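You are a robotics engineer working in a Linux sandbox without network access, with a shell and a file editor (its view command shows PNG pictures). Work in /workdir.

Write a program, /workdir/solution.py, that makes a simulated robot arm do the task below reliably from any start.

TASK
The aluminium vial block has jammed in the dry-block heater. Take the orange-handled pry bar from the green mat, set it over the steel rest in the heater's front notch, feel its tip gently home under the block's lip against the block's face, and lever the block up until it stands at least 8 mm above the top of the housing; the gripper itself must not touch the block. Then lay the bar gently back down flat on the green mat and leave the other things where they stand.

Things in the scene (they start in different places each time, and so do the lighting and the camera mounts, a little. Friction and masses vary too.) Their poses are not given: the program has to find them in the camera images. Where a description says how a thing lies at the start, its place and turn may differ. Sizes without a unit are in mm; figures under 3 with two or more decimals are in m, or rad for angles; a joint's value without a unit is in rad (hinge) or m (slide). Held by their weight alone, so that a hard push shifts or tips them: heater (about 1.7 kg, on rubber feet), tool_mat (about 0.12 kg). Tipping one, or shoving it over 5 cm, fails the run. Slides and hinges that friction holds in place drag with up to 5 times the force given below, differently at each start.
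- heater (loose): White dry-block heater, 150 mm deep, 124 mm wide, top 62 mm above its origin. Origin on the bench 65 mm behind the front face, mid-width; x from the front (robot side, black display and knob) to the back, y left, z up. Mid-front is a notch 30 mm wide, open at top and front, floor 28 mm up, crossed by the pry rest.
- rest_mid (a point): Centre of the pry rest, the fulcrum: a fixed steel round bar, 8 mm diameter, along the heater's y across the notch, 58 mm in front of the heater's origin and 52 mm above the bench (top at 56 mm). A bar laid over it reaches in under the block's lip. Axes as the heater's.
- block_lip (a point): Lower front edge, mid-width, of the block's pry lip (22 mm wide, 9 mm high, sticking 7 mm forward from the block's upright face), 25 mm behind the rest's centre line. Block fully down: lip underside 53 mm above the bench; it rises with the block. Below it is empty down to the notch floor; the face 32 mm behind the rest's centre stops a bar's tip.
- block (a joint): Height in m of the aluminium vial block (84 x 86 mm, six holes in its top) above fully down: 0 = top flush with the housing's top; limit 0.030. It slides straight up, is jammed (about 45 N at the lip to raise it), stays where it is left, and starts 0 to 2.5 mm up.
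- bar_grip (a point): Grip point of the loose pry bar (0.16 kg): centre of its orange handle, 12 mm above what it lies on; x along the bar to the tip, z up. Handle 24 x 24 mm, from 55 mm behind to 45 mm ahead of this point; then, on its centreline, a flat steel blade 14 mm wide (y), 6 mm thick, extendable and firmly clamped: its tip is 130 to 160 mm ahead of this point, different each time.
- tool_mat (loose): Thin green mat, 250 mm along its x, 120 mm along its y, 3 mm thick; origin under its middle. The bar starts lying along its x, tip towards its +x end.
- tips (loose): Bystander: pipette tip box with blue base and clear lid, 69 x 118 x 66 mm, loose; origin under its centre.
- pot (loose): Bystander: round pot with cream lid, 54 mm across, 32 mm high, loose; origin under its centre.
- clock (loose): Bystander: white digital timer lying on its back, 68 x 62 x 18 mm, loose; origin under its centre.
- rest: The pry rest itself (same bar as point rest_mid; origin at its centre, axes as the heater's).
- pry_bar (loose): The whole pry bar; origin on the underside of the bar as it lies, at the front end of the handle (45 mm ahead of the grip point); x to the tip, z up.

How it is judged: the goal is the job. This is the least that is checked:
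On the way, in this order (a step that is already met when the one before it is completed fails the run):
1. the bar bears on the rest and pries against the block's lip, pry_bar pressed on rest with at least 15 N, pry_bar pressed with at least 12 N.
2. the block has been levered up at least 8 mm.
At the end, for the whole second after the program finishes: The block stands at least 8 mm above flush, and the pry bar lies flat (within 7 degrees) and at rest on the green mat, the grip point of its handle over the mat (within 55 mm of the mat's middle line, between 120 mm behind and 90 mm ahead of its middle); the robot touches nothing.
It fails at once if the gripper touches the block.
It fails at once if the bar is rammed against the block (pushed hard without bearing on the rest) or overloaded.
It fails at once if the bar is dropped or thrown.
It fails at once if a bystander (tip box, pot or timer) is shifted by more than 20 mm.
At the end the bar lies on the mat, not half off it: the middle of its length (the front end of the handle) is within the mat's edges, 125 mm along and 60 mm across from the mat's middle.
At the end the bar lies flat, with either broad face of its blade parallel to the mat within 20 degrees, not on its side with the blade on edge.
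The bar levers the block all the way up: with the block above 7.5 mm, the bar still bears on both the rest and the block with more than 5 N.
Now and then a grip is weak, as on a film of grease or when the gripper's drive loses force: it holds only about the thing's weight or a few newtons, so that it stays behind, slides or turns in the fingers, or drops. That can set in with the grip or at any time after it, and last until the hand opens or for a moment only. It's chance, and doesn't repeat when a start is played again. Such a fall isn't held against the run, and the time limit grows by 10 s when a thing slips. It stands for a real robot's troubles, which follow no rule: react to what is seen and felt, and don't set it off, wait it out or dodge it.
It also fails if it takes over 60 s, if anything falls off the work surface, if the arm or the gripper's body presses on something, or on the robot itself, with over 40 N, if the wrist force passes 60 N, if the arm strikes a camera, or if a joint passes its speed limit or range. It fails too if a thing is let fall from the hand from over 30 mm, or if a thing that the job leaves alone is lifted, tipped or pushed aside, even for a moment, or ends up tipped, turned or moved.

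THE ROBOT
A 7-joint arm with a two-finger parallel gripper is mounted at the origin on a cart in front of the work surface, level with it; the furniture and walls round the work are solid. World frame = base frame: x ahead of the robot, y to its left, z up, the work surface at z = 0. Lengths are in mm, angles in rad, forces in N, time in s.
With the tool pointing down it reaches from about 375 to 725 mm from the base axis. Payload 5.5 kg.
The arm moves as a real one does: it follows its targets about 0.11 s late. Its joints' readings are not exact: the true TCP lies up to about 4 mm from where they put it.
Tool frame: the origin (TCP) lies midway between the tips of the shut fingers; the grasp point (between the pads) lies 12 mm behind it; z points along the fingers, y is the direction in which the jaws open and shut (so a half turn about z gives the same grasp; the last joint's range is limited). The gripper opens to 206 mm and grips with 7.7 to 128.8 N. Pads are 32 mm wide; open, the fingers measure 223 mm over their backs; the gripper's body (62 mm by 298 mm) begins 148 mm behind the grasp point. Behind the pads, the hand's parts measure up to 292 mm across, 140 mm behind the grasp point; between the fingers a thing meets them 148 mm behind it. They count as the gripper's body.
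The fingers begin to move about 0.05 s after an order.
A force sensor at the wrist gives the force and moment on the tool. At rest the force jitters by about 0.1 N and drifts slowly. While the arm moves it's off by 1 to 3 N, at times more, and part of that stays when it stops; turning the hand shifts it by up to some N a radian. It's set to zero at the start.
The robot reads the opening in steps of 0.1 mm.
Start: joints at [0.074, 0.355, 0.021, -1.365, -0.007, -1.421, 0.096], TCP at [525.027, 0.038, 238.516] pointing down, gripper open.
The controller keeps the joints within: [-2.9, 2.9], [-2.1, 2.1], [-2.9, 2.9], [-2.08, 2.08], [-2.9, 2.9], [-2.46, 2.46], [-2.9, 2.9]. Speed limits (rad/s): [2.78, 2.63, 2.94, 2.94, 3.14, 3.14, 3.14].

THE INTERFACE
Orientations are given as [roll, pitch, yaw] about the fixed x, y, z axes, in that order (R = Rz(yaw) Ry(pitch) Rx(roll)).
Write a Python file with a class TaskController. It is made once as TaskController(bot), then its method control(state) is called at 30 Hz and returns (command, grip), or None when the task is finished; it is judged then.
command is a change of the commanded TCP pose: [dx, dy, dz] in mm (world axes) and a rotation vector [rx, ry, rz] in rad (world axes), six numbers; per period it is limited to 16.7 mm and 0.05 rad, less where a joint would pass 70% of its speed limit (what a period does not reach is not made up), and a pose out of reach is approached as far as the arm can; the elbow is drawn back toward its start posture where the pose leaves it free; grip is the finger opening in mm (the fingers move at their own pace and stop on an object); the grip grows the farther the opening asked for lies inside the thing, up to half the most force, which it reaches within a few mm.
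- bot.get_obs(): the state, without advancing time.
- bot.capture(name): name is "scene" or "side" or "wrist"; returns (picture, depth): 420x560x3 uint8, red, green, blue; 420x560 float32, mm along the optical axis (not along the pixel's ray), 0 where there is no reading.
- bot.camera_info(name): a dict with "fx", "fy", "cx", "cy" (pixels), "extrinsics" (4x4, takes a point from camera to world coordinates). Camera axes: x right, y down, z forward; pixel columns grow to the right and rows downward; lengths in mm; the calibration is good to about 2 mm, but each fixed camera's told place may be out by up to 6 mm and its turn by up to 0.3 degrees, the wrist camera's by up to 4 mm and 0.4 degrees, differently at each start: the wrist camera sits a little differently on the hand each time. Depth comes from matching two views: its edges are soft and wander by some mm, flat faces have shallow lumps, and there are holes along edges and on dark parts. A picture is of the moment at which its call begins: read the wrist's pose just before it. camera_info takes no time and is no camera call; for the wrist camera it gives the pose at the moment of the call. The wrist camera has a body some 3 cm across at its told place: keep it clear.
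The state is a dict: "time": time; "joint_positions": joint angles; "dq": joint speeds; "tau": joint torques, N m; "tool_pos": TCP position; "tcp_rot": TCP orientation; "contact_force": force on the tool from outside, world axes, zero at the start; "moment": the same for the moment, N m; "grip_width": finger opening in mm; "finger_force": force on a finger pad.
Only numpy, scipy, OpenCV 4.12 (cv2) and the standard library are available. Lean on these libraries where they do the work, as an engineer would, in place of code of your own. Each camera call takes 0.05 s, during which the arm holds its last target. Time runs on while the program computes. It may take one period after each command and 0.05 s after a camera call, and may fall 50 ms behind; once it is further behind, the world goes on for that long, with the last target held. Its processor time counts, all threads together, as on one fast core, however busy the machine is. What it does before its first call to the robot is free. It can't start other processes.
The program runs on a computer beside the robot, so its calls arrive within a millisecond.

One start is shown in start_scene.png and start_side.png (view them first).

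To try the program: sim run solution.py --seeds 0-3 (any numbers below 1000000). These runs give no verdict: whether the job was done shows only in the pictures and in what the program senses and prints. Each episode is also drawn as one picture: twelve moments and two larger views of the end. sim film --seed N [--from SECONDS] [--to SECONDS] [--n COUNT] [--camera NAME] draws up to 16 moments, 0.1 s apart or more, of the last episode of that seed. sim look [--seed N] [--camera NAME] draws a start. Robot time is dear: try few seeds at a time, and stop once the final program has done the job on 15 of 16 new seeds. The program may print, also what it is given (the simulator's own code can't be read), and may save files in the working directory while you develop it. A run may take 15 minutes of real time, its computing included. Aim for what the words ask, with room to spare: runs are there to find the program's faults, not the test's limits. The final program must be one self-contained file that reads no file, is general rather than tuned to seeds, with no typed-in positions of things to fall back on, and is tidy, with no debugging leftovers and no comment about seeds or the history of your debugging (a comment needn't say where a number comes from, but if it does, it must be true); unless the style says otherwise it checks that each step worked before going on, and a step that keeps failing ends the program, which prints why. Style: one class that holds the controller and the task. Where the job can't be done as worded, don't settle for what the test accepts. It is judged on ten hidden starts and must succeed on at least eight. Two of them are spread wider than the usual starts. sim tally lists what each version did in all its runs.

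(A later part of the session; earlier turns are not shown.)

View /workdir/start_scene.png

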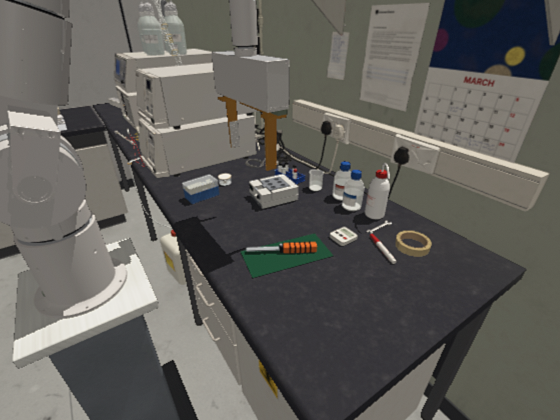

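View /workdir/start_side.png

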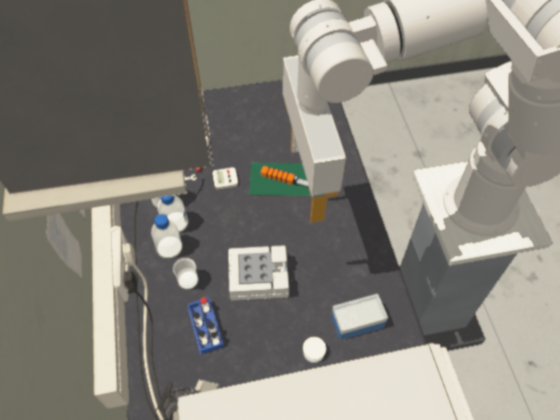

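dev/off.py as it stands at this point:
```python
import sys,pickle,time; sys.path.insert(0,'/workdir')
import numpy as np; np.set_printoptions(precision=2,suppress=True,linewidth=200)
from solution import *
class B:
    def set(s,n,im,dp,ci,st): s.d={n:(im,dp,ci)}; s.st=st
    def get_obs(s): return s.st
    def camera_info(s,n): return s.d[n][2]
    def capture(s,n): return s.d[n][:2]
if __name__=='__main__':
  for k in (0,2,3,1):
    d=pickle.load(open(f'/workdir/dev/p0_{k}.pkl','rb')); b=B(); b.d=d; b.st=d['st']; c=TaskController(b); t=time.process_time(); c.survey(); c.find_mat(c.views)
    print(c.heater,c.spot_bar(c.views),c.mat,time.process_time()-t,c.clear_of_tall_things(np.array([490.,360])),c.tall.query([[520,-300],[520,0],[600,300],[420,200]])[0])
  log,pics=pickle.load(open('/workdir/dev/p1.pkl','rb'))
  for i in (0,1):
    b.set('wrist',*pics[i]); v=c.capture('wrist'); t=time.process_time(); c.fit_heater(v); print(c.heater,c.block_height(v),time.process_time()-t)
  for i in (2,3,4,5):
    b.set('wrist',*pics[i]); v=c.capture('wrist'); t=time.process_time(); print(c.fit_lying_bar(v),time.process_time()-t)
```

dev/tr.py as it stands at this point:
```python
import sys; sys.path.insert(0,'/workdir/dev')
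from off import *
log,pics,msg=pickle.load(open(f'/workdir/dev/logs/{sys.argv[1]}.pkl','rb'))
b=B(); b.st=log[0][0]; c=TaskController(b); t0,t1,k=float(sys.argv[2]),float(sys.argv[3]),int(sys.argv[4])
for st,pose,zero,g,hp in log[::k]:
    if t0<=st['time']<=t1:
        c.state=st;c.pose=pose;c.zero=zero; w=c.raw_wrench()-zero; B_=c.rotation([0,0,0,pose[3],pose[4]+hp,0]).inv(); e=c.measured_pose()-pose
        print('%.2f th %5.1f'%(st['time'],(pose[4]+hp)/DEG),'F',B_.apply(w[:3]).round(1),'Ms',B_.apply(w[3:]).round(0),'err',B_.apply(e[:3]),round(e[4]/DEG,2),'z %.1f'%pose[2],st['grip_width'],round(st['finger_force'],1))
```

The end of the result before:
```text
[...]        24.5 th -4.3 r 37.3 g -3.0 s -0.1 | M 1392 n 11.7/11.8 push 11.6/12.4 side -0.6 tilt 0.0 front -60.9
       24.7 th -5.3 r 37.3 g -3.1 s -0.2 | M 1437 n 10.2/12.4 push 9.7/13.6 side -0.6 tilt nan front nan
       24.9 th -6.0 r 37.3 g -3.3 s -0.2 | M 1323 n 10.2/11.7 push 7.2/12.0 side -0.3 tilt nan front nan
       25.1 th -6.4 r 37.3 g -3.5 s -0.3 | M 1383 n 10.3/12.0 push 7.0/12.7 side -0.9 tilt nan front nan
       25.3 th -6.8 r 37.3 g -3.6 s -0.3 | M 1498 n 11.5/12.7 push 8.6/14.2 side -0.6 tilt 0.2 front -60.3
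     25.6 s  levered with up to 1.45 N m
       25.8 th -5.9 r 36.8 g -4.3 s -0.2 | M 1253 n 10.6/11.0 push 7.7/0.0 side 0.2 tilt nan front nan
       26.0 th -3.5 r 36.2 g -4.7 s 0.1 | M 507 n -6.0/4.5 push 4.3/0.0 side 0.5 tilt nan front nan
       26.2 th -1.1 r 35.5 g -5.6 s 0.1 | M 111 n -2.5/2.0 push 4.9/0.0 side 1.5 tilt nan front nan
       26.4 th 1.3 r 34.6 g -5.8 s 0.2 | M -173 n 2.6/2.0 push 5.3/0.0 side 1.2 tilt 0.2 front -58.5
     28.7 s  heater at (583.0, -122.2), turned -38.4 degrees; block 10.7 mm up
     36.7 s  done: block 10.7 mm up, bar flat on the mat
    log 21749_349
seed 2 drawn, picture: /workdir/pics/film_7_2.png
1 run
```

```bash
cd /workdir; sed -i 's/c.state=st;c.pose=pose;/c.state=st;c.pose=pose;c.held=SimpleNamespace(grip=np.array([0,0,7.]),pitch=hp);/' dev/tr.py; python3 dev/tr.py 21749_349 25.3 28 2; echo; python3 dev/tr.py 21749_349 14.5 19.5 3; python3 - <<'E'
import sys; sys.path.insert(0,'/workdir/dev')
from off import *
log,pics,msg=pickle.load(open('/workdir/dev/logs/21749_349.pkl','rb'))
print([round(p[4]['time'],1) for p in pics])
for st,pose,z,g,hp in log[::9]:
    if st['time']<15 or st['time']>27: print(round(st['time'],1),pose[:3].round(),(pose[3:]/DEG).round(),g,st['grip_width'].__round__(1),st['contact_force'].round(1))
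E
```

```text
25.33 th  -6.8 F [-7.2 -0.8 11.5] Ms [-163. 2644.  -73.] err [-1.05 -0.12  0.56] 0.27 z 40.5 23.754 64.4
25.45 th  -6.9 F [-5.9 -0.6 11. ] Ms [-126. 2097.  -63.] err [-1.01 -0.17  0.44] 0.21 z 40.2 23.754 64.4
25.52 th  -7.0 F [-6.9 -0.9 11.4] Ms [-232. 2421.  -69.] err [-0.97 -0.09  0.56] 0.26 z 40.0 23.754 64.4
25.58 th  -7.0 F [-6.6 -0.6 11.7] Ms [-203. 2341.  -77.] err [-0.97 -0.07  0.35] 0.17 z 40.0 23.754 64.4
25.65 th  -7.0 F [-5.9 -0.3 11.4] Ms [ -85. 2060.  -62.] err [-0.98 -0.18  0.2 ] 0.1 z 40.0 23.754 64.4
25.77 th  -5.9 F [-6.7  0.2 10.5] Ms [  56. 2241.  -37.] err [-0.59 -0.25 -1.23] -0.73 z 41.4 23.754 64.4
25.83 th  -5.1 F [-2.4  3.1  6.3] Ms [1017.  943.  383.] err [-0.22 -1.67 -2.17] -1.35 z 42.8 23.754 64.4
25.90 th  -4.3 F [-3.4  3.8 -1.8] Ms [1280. 1881.  649.] err [-0.03 -2.45 -1.42] -1.6 z 44.2 23.754 64.5
25.97 th  -3.5 F [-4.6  0.  -6.2] Ms [ 124. 2488.   62.] err [ 0.33 -1.74 -0.07] -1.67 z 45.3 23.754 64.4
26.03 th  -2.7 F [-4.4 -0.1 -5.6] Ms [ -70. 2169.  -41.] err [ 1.17 -1.19  0.61] -1.72 z 46.4 23.754 64.4
26.10 th  -1.9 F [-3.9  0.1 -4.4] Ms [ 129. 1997.   55.] err [ 1.84 -1.11  0.64] -1.76 z 47.6 23.754 64.4
26.17 th  -1.1 F [-4.9  1.2 -2.6] Ms [ 435. 1822.  212.] err [ 2.03 -1.29  0.43] -1.77 z 48.8 23.754 64.4
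26.23 th  -0.3 F [-5.7  1.4  0.3] Ms [ 519. 1580.  260.] err [ 2.18 -1.36  0.23] -1.78 z 50.1 23.754 64.4
26.30 th   0.5 F [-5.9  1.3  2.2] Ms [ 490. 1355.  238.] err [ 2.37 -1.35  0.13] -1.8 z 51.6 23.754 64.4
26.37 th   1.3 F [-5.3  1.2  2.5] Ms [ 341. 1159.  170.] err [ 2.58 -1.33  0.11] -1.83 z 53.1 23.754 64.4
26.48 th   2.1 F [-6.5  0.9  3.8] Ms [ 115. 1666.   21.] err [ 3.34 -0.93  0.86] -1.55 z 54.7 23.754 64.4
26.55 th   2.5 F [ 0.3 -0.3 -0.2] Ms [-10.   4.   3.] err [ 3.14 -1.45  0.97] -1.42 z 55.5 23.754 64.4
26.62 th   2.5 F [ 0.3 -0.6  0.8] Ms [-125.   36.   -6.] err [ 3.24 -1.45  1.91] -0.84 z 55.5 23.754 64.4
26.68 th   2.5 F [-1.7 -1.5  1.5] Ms [-503.  545. -255.] err [ 5.46 -0.12  2.19] -0.62 z 55.6 23.754 64.4
26.75 th   2.5 F [1.8 0.7 4.3] Ms [  87. -556.  -37.] err [7.35 0.59 1.97] -0.53 z 55.7 23.754 64.4
26.82 th   2.5 F [2.2 0.  8.2] Ms [  116. -1188.    26.] err [8.6  0.19 1.37] -0.41 z 55.8 23.754 64.4
26.88 th   2.5 F [ 3.  -0.2  8.6] Ms [   71. -1589.    32.] err [ 7.81 -0.97  0.21] -0.19 z 55.9 23.754 64.4
26.95 th   2.5 F [ 2.2 -0.8  8.4] Ms [   16. -1520.    21.] err [ 6.04 -1.97 -0.57] 0.03 z 56.0 23.754 64.4
27.02 th   2.5 F [ 1.  -0.2  7.8] Ms [  -73. -1404.     1.] err [ 4.44 -2.4  -0.85] 0.19 z 56.1 23.754 64.4
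27.08 th   2.5 F [1.2 0.5 7.7] Ms [  -59. -1369.   -27.] err [ 3.93 -1.97 -0.87] 0.21 z 56.3 23.754 64.4
27.15 th   2.5 F [1.7 0.1 7.4] Ms [  -43. -1269.   -17.] err [ 3.21 -1.32 -0.82] 0.21 z 56.4 23.754 64.4
27.22 th   2.5 F [1.6 0.3 6.5] Ms [  -17. -1188.   -16.] err [ 1.54 -0.85 -0.83] 0.23 z 56.4 23.754 64.4
27.28 th   2.5 F [0.9 0.3 6.7] Ms [  -20. -1137.    -7.] err [-0.36 -0.56 -0.87] 0.26 z 56.4 23.754 64.4
27.35 th   2.5 F [ 0.6 -0.   7.1] Ms [   -3. -1121.    -6.] err [-1.31 -0.44 -1.48] 0.27 z 57.0 23.754 64.4
27.42 th   2.5 F [-0.7  0.   6.4] Ms [  85. -652.   37.] err [-1.21 -0.46 -4.63] 0.26 z 60.3 23.754 64.4
27.48 th   2.5 F [1.8 1.5 1.5] Ms [ 328. -598.   77.] err [ -0.71  -0.43 -10.47] 0.2 z 67.0 23.754 64.4
27.55 th   2.5 F [ 0.1 -0.9 -2.2] Ms [-47.  19.   3.] err [ -2.28  -1.98 -15.1 ] 0.37 z 75.3 23.754 64.4
27.62 th   2.5 F [-0.7 -2.3 -2.3] Ms [-143.  150.    1.] err [ -3.66  -2.78 -15.36] 0.51 z 83.1 23.754 64.4
27.68 th   2.5 F [ 0.2 -0.7 -0.2] Ms [-57.  72.   4.] err [ -2.41  -0.88 -10.7 ] 0.33 z 88.2 23.754 64.4
27.75 th   2.5 F [-0.9  1.2  2.1] Ms [ 79.  36. -10.] err [-0.01  2.16 -3.42] -0.01 z 89.9 23.754 64.4
27.87 th   1.4 F [0.7 0.3 1.6] Ms [ 88. -96.  -7.] err [2.48 3.84 2.87] -0.36 z 90.0 23.754 64.4
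27.93 th   1.3 F [-0.6 -0.5 -0.5] Ms [-46.  81.   3.] err [1.45 3.28 2.43] -0.25 z 90.5 23.754 64.4
28.00 th   1.1 F [0.2 0.6 0.1] Ms [49. 23. -3.] err [-1.16  2.82  0.8 ] -0.0 z 92.1 23.754 64.4

14.55 th  31.0 F [ 1.  -0.4 -2. ] Ms [  7. -41.   8.] err [0.39 0.22 0.76] -0.08 z 128.7 23.754 64.4
14.65 th  31.0 F [ 0.9 -0.1 -1.5] Ms [ 20. -41.  18.] err [0.16 0.11 0.57] -0.06 z 128.7 23.754 64.4
14.75 th  31.0 F [0.  0.1 0.6] Ms [9. 5. 5.] err [-0.2   0.22  1.17] -0.07 z 127.9 23.754 64.4
14.85 th  31.0 F [0.1 0.1 0.1] Ms [ 15. -10.   5.] err [-0.21  0.33  1.36] -0.08 z 127.1 23.754 64.4
14.95 th  31.0 F [-0.  -0.3  0.2] Ms [ 6. -1.  2.] err [-0.3   0.24  1.21] -0.06 z 126.3 23.754 64.4
15.05 th  31.0 F [0.  0.  0.2] Ms [12. -4.  4.] err [-0.36  0.2   1.1 ] -0.05 z 125.5 23.754 64.4
15.15 th  31.0 F [-0.2  0.2  0.2] Ms [  8. -10.   3.] err [-0.33  0.19  1.11] -0.05 z 124.7 23.754 64.4
15.25 th  31.0 F [-0.3 -0.1 -0.1] Ms [ 14. -11.  -4.] err [-0.32  0.23  1.16] -0.06 z 123.9 23.754 64.4
15.35 th  31.0 F [-0.3  0.1  0.2] Ms [ 9. -1.  4.] err [-0.31  0.22  1.19] -0.06 z 123.1 23.754 64.4
15.45 th  31.0 F [0.  0.  0.5] Ms [-0. -8.  4.] err [-0.32  0.22  1.18] -0.06 z 122.3 23.754 64.4
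15.55 th  31.0 F [-0.3  0.1  1.4] Ms [  6. -77.   8.] err [-0.3   0.21  1.19] -0.06 z 121.5 23.754 64.4
15.70 th  30.8 F [-0.6  0.1  3.5] Ms [   1. -278.    4.] err [-0.47  0.02 -0.29] -0.0 z 121.8 23.754 64.4
15.80 th  30.8 F [-0.7  0.5  2.9] Ms [  56. -158.   23.] err [-1.25 -0.14 -0.09] -0.03 z 121.3 23.754 64.4
15.90 th  30.8 F [-0.5  0.4  2.3] Ms [   5. -129.    4.] err [-1.83 -0.25 -0.03] -0.03 z 120.6 23.754 64.4
16.00 th  30.8 F [-0.1 -0.3  0.7] Ms [ -7. -38.   2.] err [-2.14 -0.14  0.35] -0.06 z 120.0 23.754 64.4
16.10 th  30.8 F [-0.5  0.1 -0. ] Ms [16. -4.  7.] err [-1.67  0.32  1.59] -0.21 z 119.3 23.754 64.4
16.20 th  30.8 F [ 0.2 -0.1  0.5] Ms [17. -9.  0.] err [-1.09  0.66  2.49] -0.32 z 118.6 23.754 64.4
16.30 th  30.8 F [0.1 0.4 0.6] Ms [ 15. -15.   7.] err [-0.84  0.66  2.01] -0.27 z 117.8 23.754 64.4
16.40 th  30.8 F [0.5 0.1 0.2] Ms [  8. -10.  10.] err [-0.8   0.52  1.11] -0.17 z 117.1 23.754 64.4
16.50 th  30.8 F [ 0.1 -0.   1.8] Ms [  7. -84.  11.] err [-0.7   0.45  0.67] -0.12 z 116.4 23.754 64.4
16.60 th  30.8 F [-0.1 -0.2  2.2] Ms [  10. -119.    0.] err [-0.06  0.5   0.63] -0.14 z 116.0 23.754 64.4
16.70 th  30.8 F [-0.4 -0.   2. ] Ms [   9. -108.    8.] err [0.3  0.57 0.67] -0.14 z 115.7 23.754 64.4
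16.80 th  30.8 F [-0.3 -0.2  2. ] Ms [ 20. -96.   5.] err [0.21 0.55 0.71] -0.14 z 115.5 23.754 64.4
16.90 th  30.8 F [-0.5 -0.2  2.4] Ms [ 18. -95.   3.] err [0.08 0.54 0.76] -0.13 z 115.2 23.754 64.4
17.00 th  30.8 F [-0.  -0.   2.4] Ms [  26. -113.    6.] err [-0.02  0.49  0.69] -0.12 z 114.9 23.754 64.4
17.10 th  30.8 F [-0.5  0.4  3. ] Ms [  41. -155.   18.] err [-0.1   0.42  0.56] -0.1 z 114.7 23.754 64.4
17.20 th  30.8 F [-0.7  0.   3.6] Ms [  45. -173.   24.] err [-0.2   0.32  0.41] -0.09 z 114.4 23.754 64.4
17.30 th  30.8 F [-0.7 -0.   3.6] Ms [  -4. -151.    0.] err [-0.12  0.33  0.39] -0.1 z 114.2 23.754 64.4
17.40 th  30.8 F [-0.7  0.1  3. ] Ms [  33. -136.   19.] err [-0.27  0.29  0.49] -0.08 z 114.0 23.754 64.4
17.50 th  30.8 F [-0.2  0.   2.9] Ms [  16. -131.    5.] err [-0.33  0.27  0.51] -0.07 z 113.8 23.754 64.4
17.60 th  30.8 F [-0.4  0.2  3.3] Ms [  19. -132.    5.] err [-0.36  0.24  0.47] -0.06 z 113.6 23.754 64.4
17.70 th  30.8 F [-0.3 -0.   3. ] Ms [  19. -125.    8.] err [-0.4   0.22  0.47] -0.06 z 113.3 23.754 64.4
17.80 th  30.8 F [-0.4 -0.1  3. ] Ms [   6. -121.    6.] err [-0.4   0.22  0.49] -0.06 z 113.1 23.754 64.4
17.90 th  30.8 F [-0.6 -0.2  2.9] Ms [  16. -121.    4.] err [-0.4   0.22  0.5 ] -0.06 z 112.9 23.754 64.4
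18.00 th  30.8 F [-0.5 -0.1  2.9] Ms [  11. -112.    8.] err [-0.4   0.22  0.49] -0.06 z 112.6 23.754 64.4
18.10 th  30.8 F [-0.5  0.2  2.7] Ms [   6. -116.    6.] err [-0.42  0.21  0.49] -0.06 z 112.4 23.754 64.4
18.20 th  30.8 F [-0.8  0.   2.9] Ms [ 9. 24.  4.] err [-0.43  0.22  0.5 ] -0.05 z 112.2 23.754 64.4
18.30 th  30.8 F [-2.7  0.2  3.4] Ms [  8. 466.   2.] err [0.48 0.19 0.48] -0.02 z 112.5 23.754 64.4
18.45 th  30.7 F [-3.  -0.5  3.2] Ms [-187.  545.  -72.] err [1.03 0.35 0.39] -0.02 z 112.8 23.754 64.4
18.55 th  30.8 F [-2.3 -0.7  3.3] Ms [-290.  350. -116.] err [1.95 0.45 0.19] -0.03 z 113.5 23.754 64.4
18.65 th  30.7 F [1.2 0.5 6.4] Ms [  90. -955.   35.] err [ 1.61  0.27 -0.21] 0.14 z 113.5 23.754 64.4
18.75 th  30.0 F [1.  0.2 7.3] Ms [  50. -954.   44.] err [ 0.28 -0.36  0.64] 0.82 z 112.6 23.754 64.4
18.85 th  29.0 F [0.8 0.1 4.6] Ms [-182. -420.  -61.] err [0.63 0.37 1.58] 1.14 z 111.1 23.754 64.4
18.95 th  27.9 F [0.7 0.9 2. ] Ms [  90. -304.   29.] err [0.22 0.03 2.1 ] 1.25 z 109.3 23.754 64.4
19.05 th  26.7 F [-0.2 -0.5 -0.2] Ms [-27.   4.   8.] err [-0.68 -1.02  2.62] 1.26 z 107.2 23.754 64.4
19.15 th  25.6 F [ 0.3 -0.   0.6] Ms [3. 3. 2.] err [-1.14 -0.87  2.88] 1.25 z 105.0 23.754 64.4
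19.25 th  24.4 F [ 0.3 -0.4  0.5] Ms [20. -1.  7.] err [-1.38 -0.31  2.86] 1.26 z 102.8 23.754 64.4
19.35 th  23.2 F [ 0.1 -0.4  0.1] Ms [-2. -8.  7.] err [-1.37 -0.42  2.82] 1.26 z 100.5 23.754 64.4
19.50 th  22.1 F [-0.6 -0.5 -0.2] Ms [-76. 157.   6.] err [-2.56 -1.11  1.94] 0.91 z 98.4 23.754 64.4
[0.0, 0.1, 0.1, 1.8, 5.7, 8.2, 8.9, 13.4, 15.6, 18.3, 19.4, 20.2, 21.1, 21.9, 22.8, 23.6, 24.5, 25.3, 25.6, 26.4, 27.8, 28.7, 28.8, 30.4, 35.1, 35.2, 35.2, 36.7]
0.0 [525.   0. 238.] [0. 0. 0.] 205.547 205.5 [0. 0. 0.]
0.7 [524.  -7. 231.] [-4.  0.  0.] 150.0 155.6 [0.1 1.9 0.5]
1.0 [523. -40. 197.] [-20.   0.   0.] 150.0 150.0 [-0.7  0.4  2.7]
1.3 [522. -71. 165.] [-36.   0.   0.] 150.0 150.0 [-1.8 -1.8 -0.3]
1.6 [522. -76. 160.] [-38.   0.   0.] 150.0 150.0 [-0.4  0.   0.1]
1.9 [522. -76. 160.] [-38.   0.   0.] 70.0 149.1 [-0.4 -0.1  0.1]
2.2 [522. -65. 159.] [-30.   0.   0.] 70.0 80.2 [-0.1 -0.4 -0.7]
2.5 [522. -36. 157.] [-7.  0.  0.] 70.0 70.0 [ 0.  -0.8  0.9]
2.8 [522.  -4. 154.] [17.  0.  0.] 70.0 70.0 [-1.6 -0.7 -1.5]
3.1 [522.  27. 152.] [41.  0.  0.] 70.0 70.0 [ 0.4  0.3 -0. ]
3.4 [523.  58. 149.] [65.  0.  0.] 70.0 70.0 [-0.2  0.3  0.8]
3.7 [523.  90. 147.] [88.  0.  0.] 70.0 70.0 [ 0.  -0.9  0.9]
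4.0 [523. 121. 144.] [112.   0.   0.] 70.0 70.0 [ 0.6  1.1 -0.9]
4.3 [523. 152. 142.] [136.   0.   0.] 70.0 70.0 [0.2 0.4 0.6]
4.6 [523. 183. 139.] [160.   0.   0.] 70.0 70.0 [-0.2 -0.9  1.9]
4.9 [523. 215. 137.] [184.   0.   0.] 70.0 70.0 [-0.8 -0.9 -0.9]
5.2 [523. 233. 135.] [198.   0.   0.] 70.0 70.0 [-0.2  0.5 -1.3]
5.5 [523. 234. 135.] [199.   0.   0.] 70.0 70.0 [-1.  -0.1  0.3]
6.0 [523. 234. 134.] [199.   0.   0.] 50.0 54.0 [-0.6 -0.   0. ]
6.3 [521. 234. 105.] [198.   2.   0.] 50.0 50.0 [0.6 0.  0.7]
6.6 [518. 234.  57.] [198.   4.   0.] 50.0 50.0 [-1.  -1.4 -0.5]
6.9 [517. 234.  37.] [197.   6.   0.] 50.0 50.0 [-1.3 -0.1 -0.7]
7.2 [517. 234.  36.] [197.   6.   0.] 50.0 50.0 [-0.9 -0.1  0.1]
7.5 [517. 234.  19.] [197.   6.   0.] 50.0 50.0 [0.4 0.4 0.4]
7.8 [517. 234.   8.] [197.   6.   0.] 50.0 50.0 [-1.3  0.1 -0.6]
8.1 [517. 234.   8.] [197.   6.   0.] 0.0 23.8 [-0.7  0.9 -1.3]
8.4 [517. 234.  14.] [197.   6.   0.] 0.0 23.8 [-0.5 -0.8 -2.3]
8.8 [517. 234.  33.] [197.   6.   0.] 0.0 23.8 [ 0.4  0.1 -1.7]
9.1 [517. 234.  35.] [197.   6.   0.] 0.0 23.8 [-0.2  0.2 -1.9]
9.4 [517. 234.  86.] [197.   6.   0.] 0.0 23.8 [-0.7  0.5 -1.2]
9.7 [517. 234.  95.] [197.   6.   0.] 0.0 23.8 [-0.3  0.1 -1.6]
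10.0 [513. 221.  98.] [185.   7.   0.] 0.0 23.8 [-0.9  0.9 -0.9]
10.3 [506. 197. 105.] [162.  10.   0.] 0.0 23.8 [ 0.3 -0.8 -2.9]
10.6 [499. 172. 111.] [138.  13.   0.] 0.0 23.8 [-1.1  0.4 -2.2]
10.9 [492. 147. 118.] [114.  17.   0.] 0.0 23.8 [-1.1  0.6 -0.2]
11.2 [484. 122. 124.] [90. 20.  0.] 0.0 23.8 [-0.1  1.2 -0.9]
11.5 [477.  97. 131.] [66. 23.  0.] 0.0 23.8 [-0.7  1.3 -2.6]
11.8 [470.  72. 137.] [43. 26.  0.] 0.0 23.8 [-1.   0.6 -1. ]
12.1 [463.  47. 144.] [19. 29.  0.] 0.0 23.8 [ 0.3  1.1 -2.5]
12.4 [455.  22. 150.] [-5. 32.  0.] 0.0 23.8 [ 0.3  1.5 -0.9]
12.7 [448.  -2. 157.] [-28.  35.   0.] 0.0 23.8 [ 1.1 -1.3 -0.8]
13.0 [445. -12. 159.] [-38.  37.   0.] 0.0 23.8 [-1.3 -2.2 -2.2]
13.3 [445. -12. 159.] [-38.  37.   0.] 0.0 23.8 [-0.2  0.3 -1.8]
13.7 [445. -12. 155.] [-38.  36.   0.] 0.0 23.8 [ 0.1 -0.8 -1. ]
13.9 [446. -13. 133.] [-38.  34.   0.] 0.0 23.8 [-0.4 -0.1 -1.8]
14.2 [446. -13. 129.] [-38.  34.   0.] 0.0 23.8 [-0.2  0.  -2.1]
14.6 [446. -13. 129.] [-38.  34.   0.] 0.0 23.8 [-0.4 -0.2 -2.2]
14.8 [446. -13. 127.] [-38.  34.   0.] 0.0 23.8 [-0.1 -0.1 -2. ]
27.1 [433.  -2.  56.] [-38.   6.   0.] 0.0 23.8 [ 1.4 -1.3  5.3]
27.4 [432.  -1.  63.] [-38.   6.   0.] 0.0 23.8 [-1.3  0.7  2.6]
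27.8 [432.  -1.  90.] [-38.   6.   0.] 0.0 23.8 [-0.2  1.3  0.2]
28.1 [442. -10.  98.] [-38.   4.   0.] 0.0 23.8 [-1.2  0.6 -2.2]
28.4 [473. -35. 121.] [-38.   1.   0.] 0.0 23.8 [ 2.   0.4 -0.8]
28.7 [478. -39. 125.] [-38.  -0.   0.] 0.0 23.8 [ 0.2 -0.4 -1.7]
29.1 [477. -26. 124.] [-36.   0.   0.] 0.0 23.8 [ 0.4 -2.3 -1.6]
29.4 [470.  52. 115.] [-19.   2.   0.] 0.0 23.8 [ 1.  -2.  -1.3]
29.7 [463. 146. 104.] [1. 3. 0.] 0.0 23.8 [-1.5  0.7 -0.8]
30.0 [458. 203.  98.] [13.  4.  0.] 0.0 23.8 [-0.3  1.  -2.1]
30.3 [458. 205.  97.] [14.  4.  0.] 0.0 23.8 [ 0.1  0.5 -2.4]
30.6 [458. 205.  95.] [14.  4.  0.] 0.0 23.8 [-0.3  0.1 -1.5]
30.9 [458. 205.  61.] [14.  4.  0.] 0.0 23.8 [-0.5 -0.7 -0.1]
31.2 [458. 205.  23.] [14.  4.  0.] 0.0 23.8 [ 0.5 -1.  -2.5]
31.6 [458. 205.  19.] [14.  4.  0.] 0.0 23.8 [ 0.1  0.2 -1.9]
31.9 [458. 205.  19.] [14.  4.  0.] 0.0 23.8 [ 0.2  0.1 -1.9]
32.1 [458. 205.  17.] [14.  4.  0.] 0.0 23.8 [-0.1  0.1 -1.5]
32.5 [458. 205.  14.] [14.  4.  0.] 0.0 23.8 [-0.2  0.3 -1.7]
32.8 [458. 205.  10.] [14.  4.  0.] 0.0 23.8 [-0.1 -0.2 -1.6]
33.0 [458. 205.   9.] [14.  4.  0.] 50.0 48.1 [-0.3 -0.   0.1]
33.4 [458. 205.  18.] [14.  4.  0.] 50.0 50.0 [ 1.1  0.6 -0.4]
33.6 [458. 205.  44.] [14.  4.  0.] 50.0 50.0 [-0.5  0.5  1.2]
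34.0 [458. 205.  48.] [14.  4.  0.] 70.0 69.0 [ 0.3 -0.4 -0.2]
34.2 [458. 205.  82.] [14.  4.  0.] 70.0 70.0 [ 1.6 -0.9 -0.4]
34.5 [458. 205. 124.] [14.  4.  0.] 70.0 70.0 [-1.   1.4 -0. ]
34.9 [458. 205. 135.] [14.  4.  0.] 70.0 70.0 [ 0.  -0.2  0.8]
35.1 [458. 205. 135.] [14.  4.  0.] 70.0 70.0 [ 0.1 -0.4 -0.2]
35.6 [458. 206. 135.] [14.  4.  0.] 70.0 70.0 [ 0. -0. -0.]
35.9 [457. 206. 135.] [15.  2.  0.] 70.0 70.0 [ 0.2  0.2 -0.3]
36.2 [457. 206. 135.] [15.  0.  0.] 70.0 70.0 [0.1 0.2 0. ]
36.5 [457. 206. 135.] [15.  0.  0.] 70.0 70.0 [-0.1  0.  -0.2]
```

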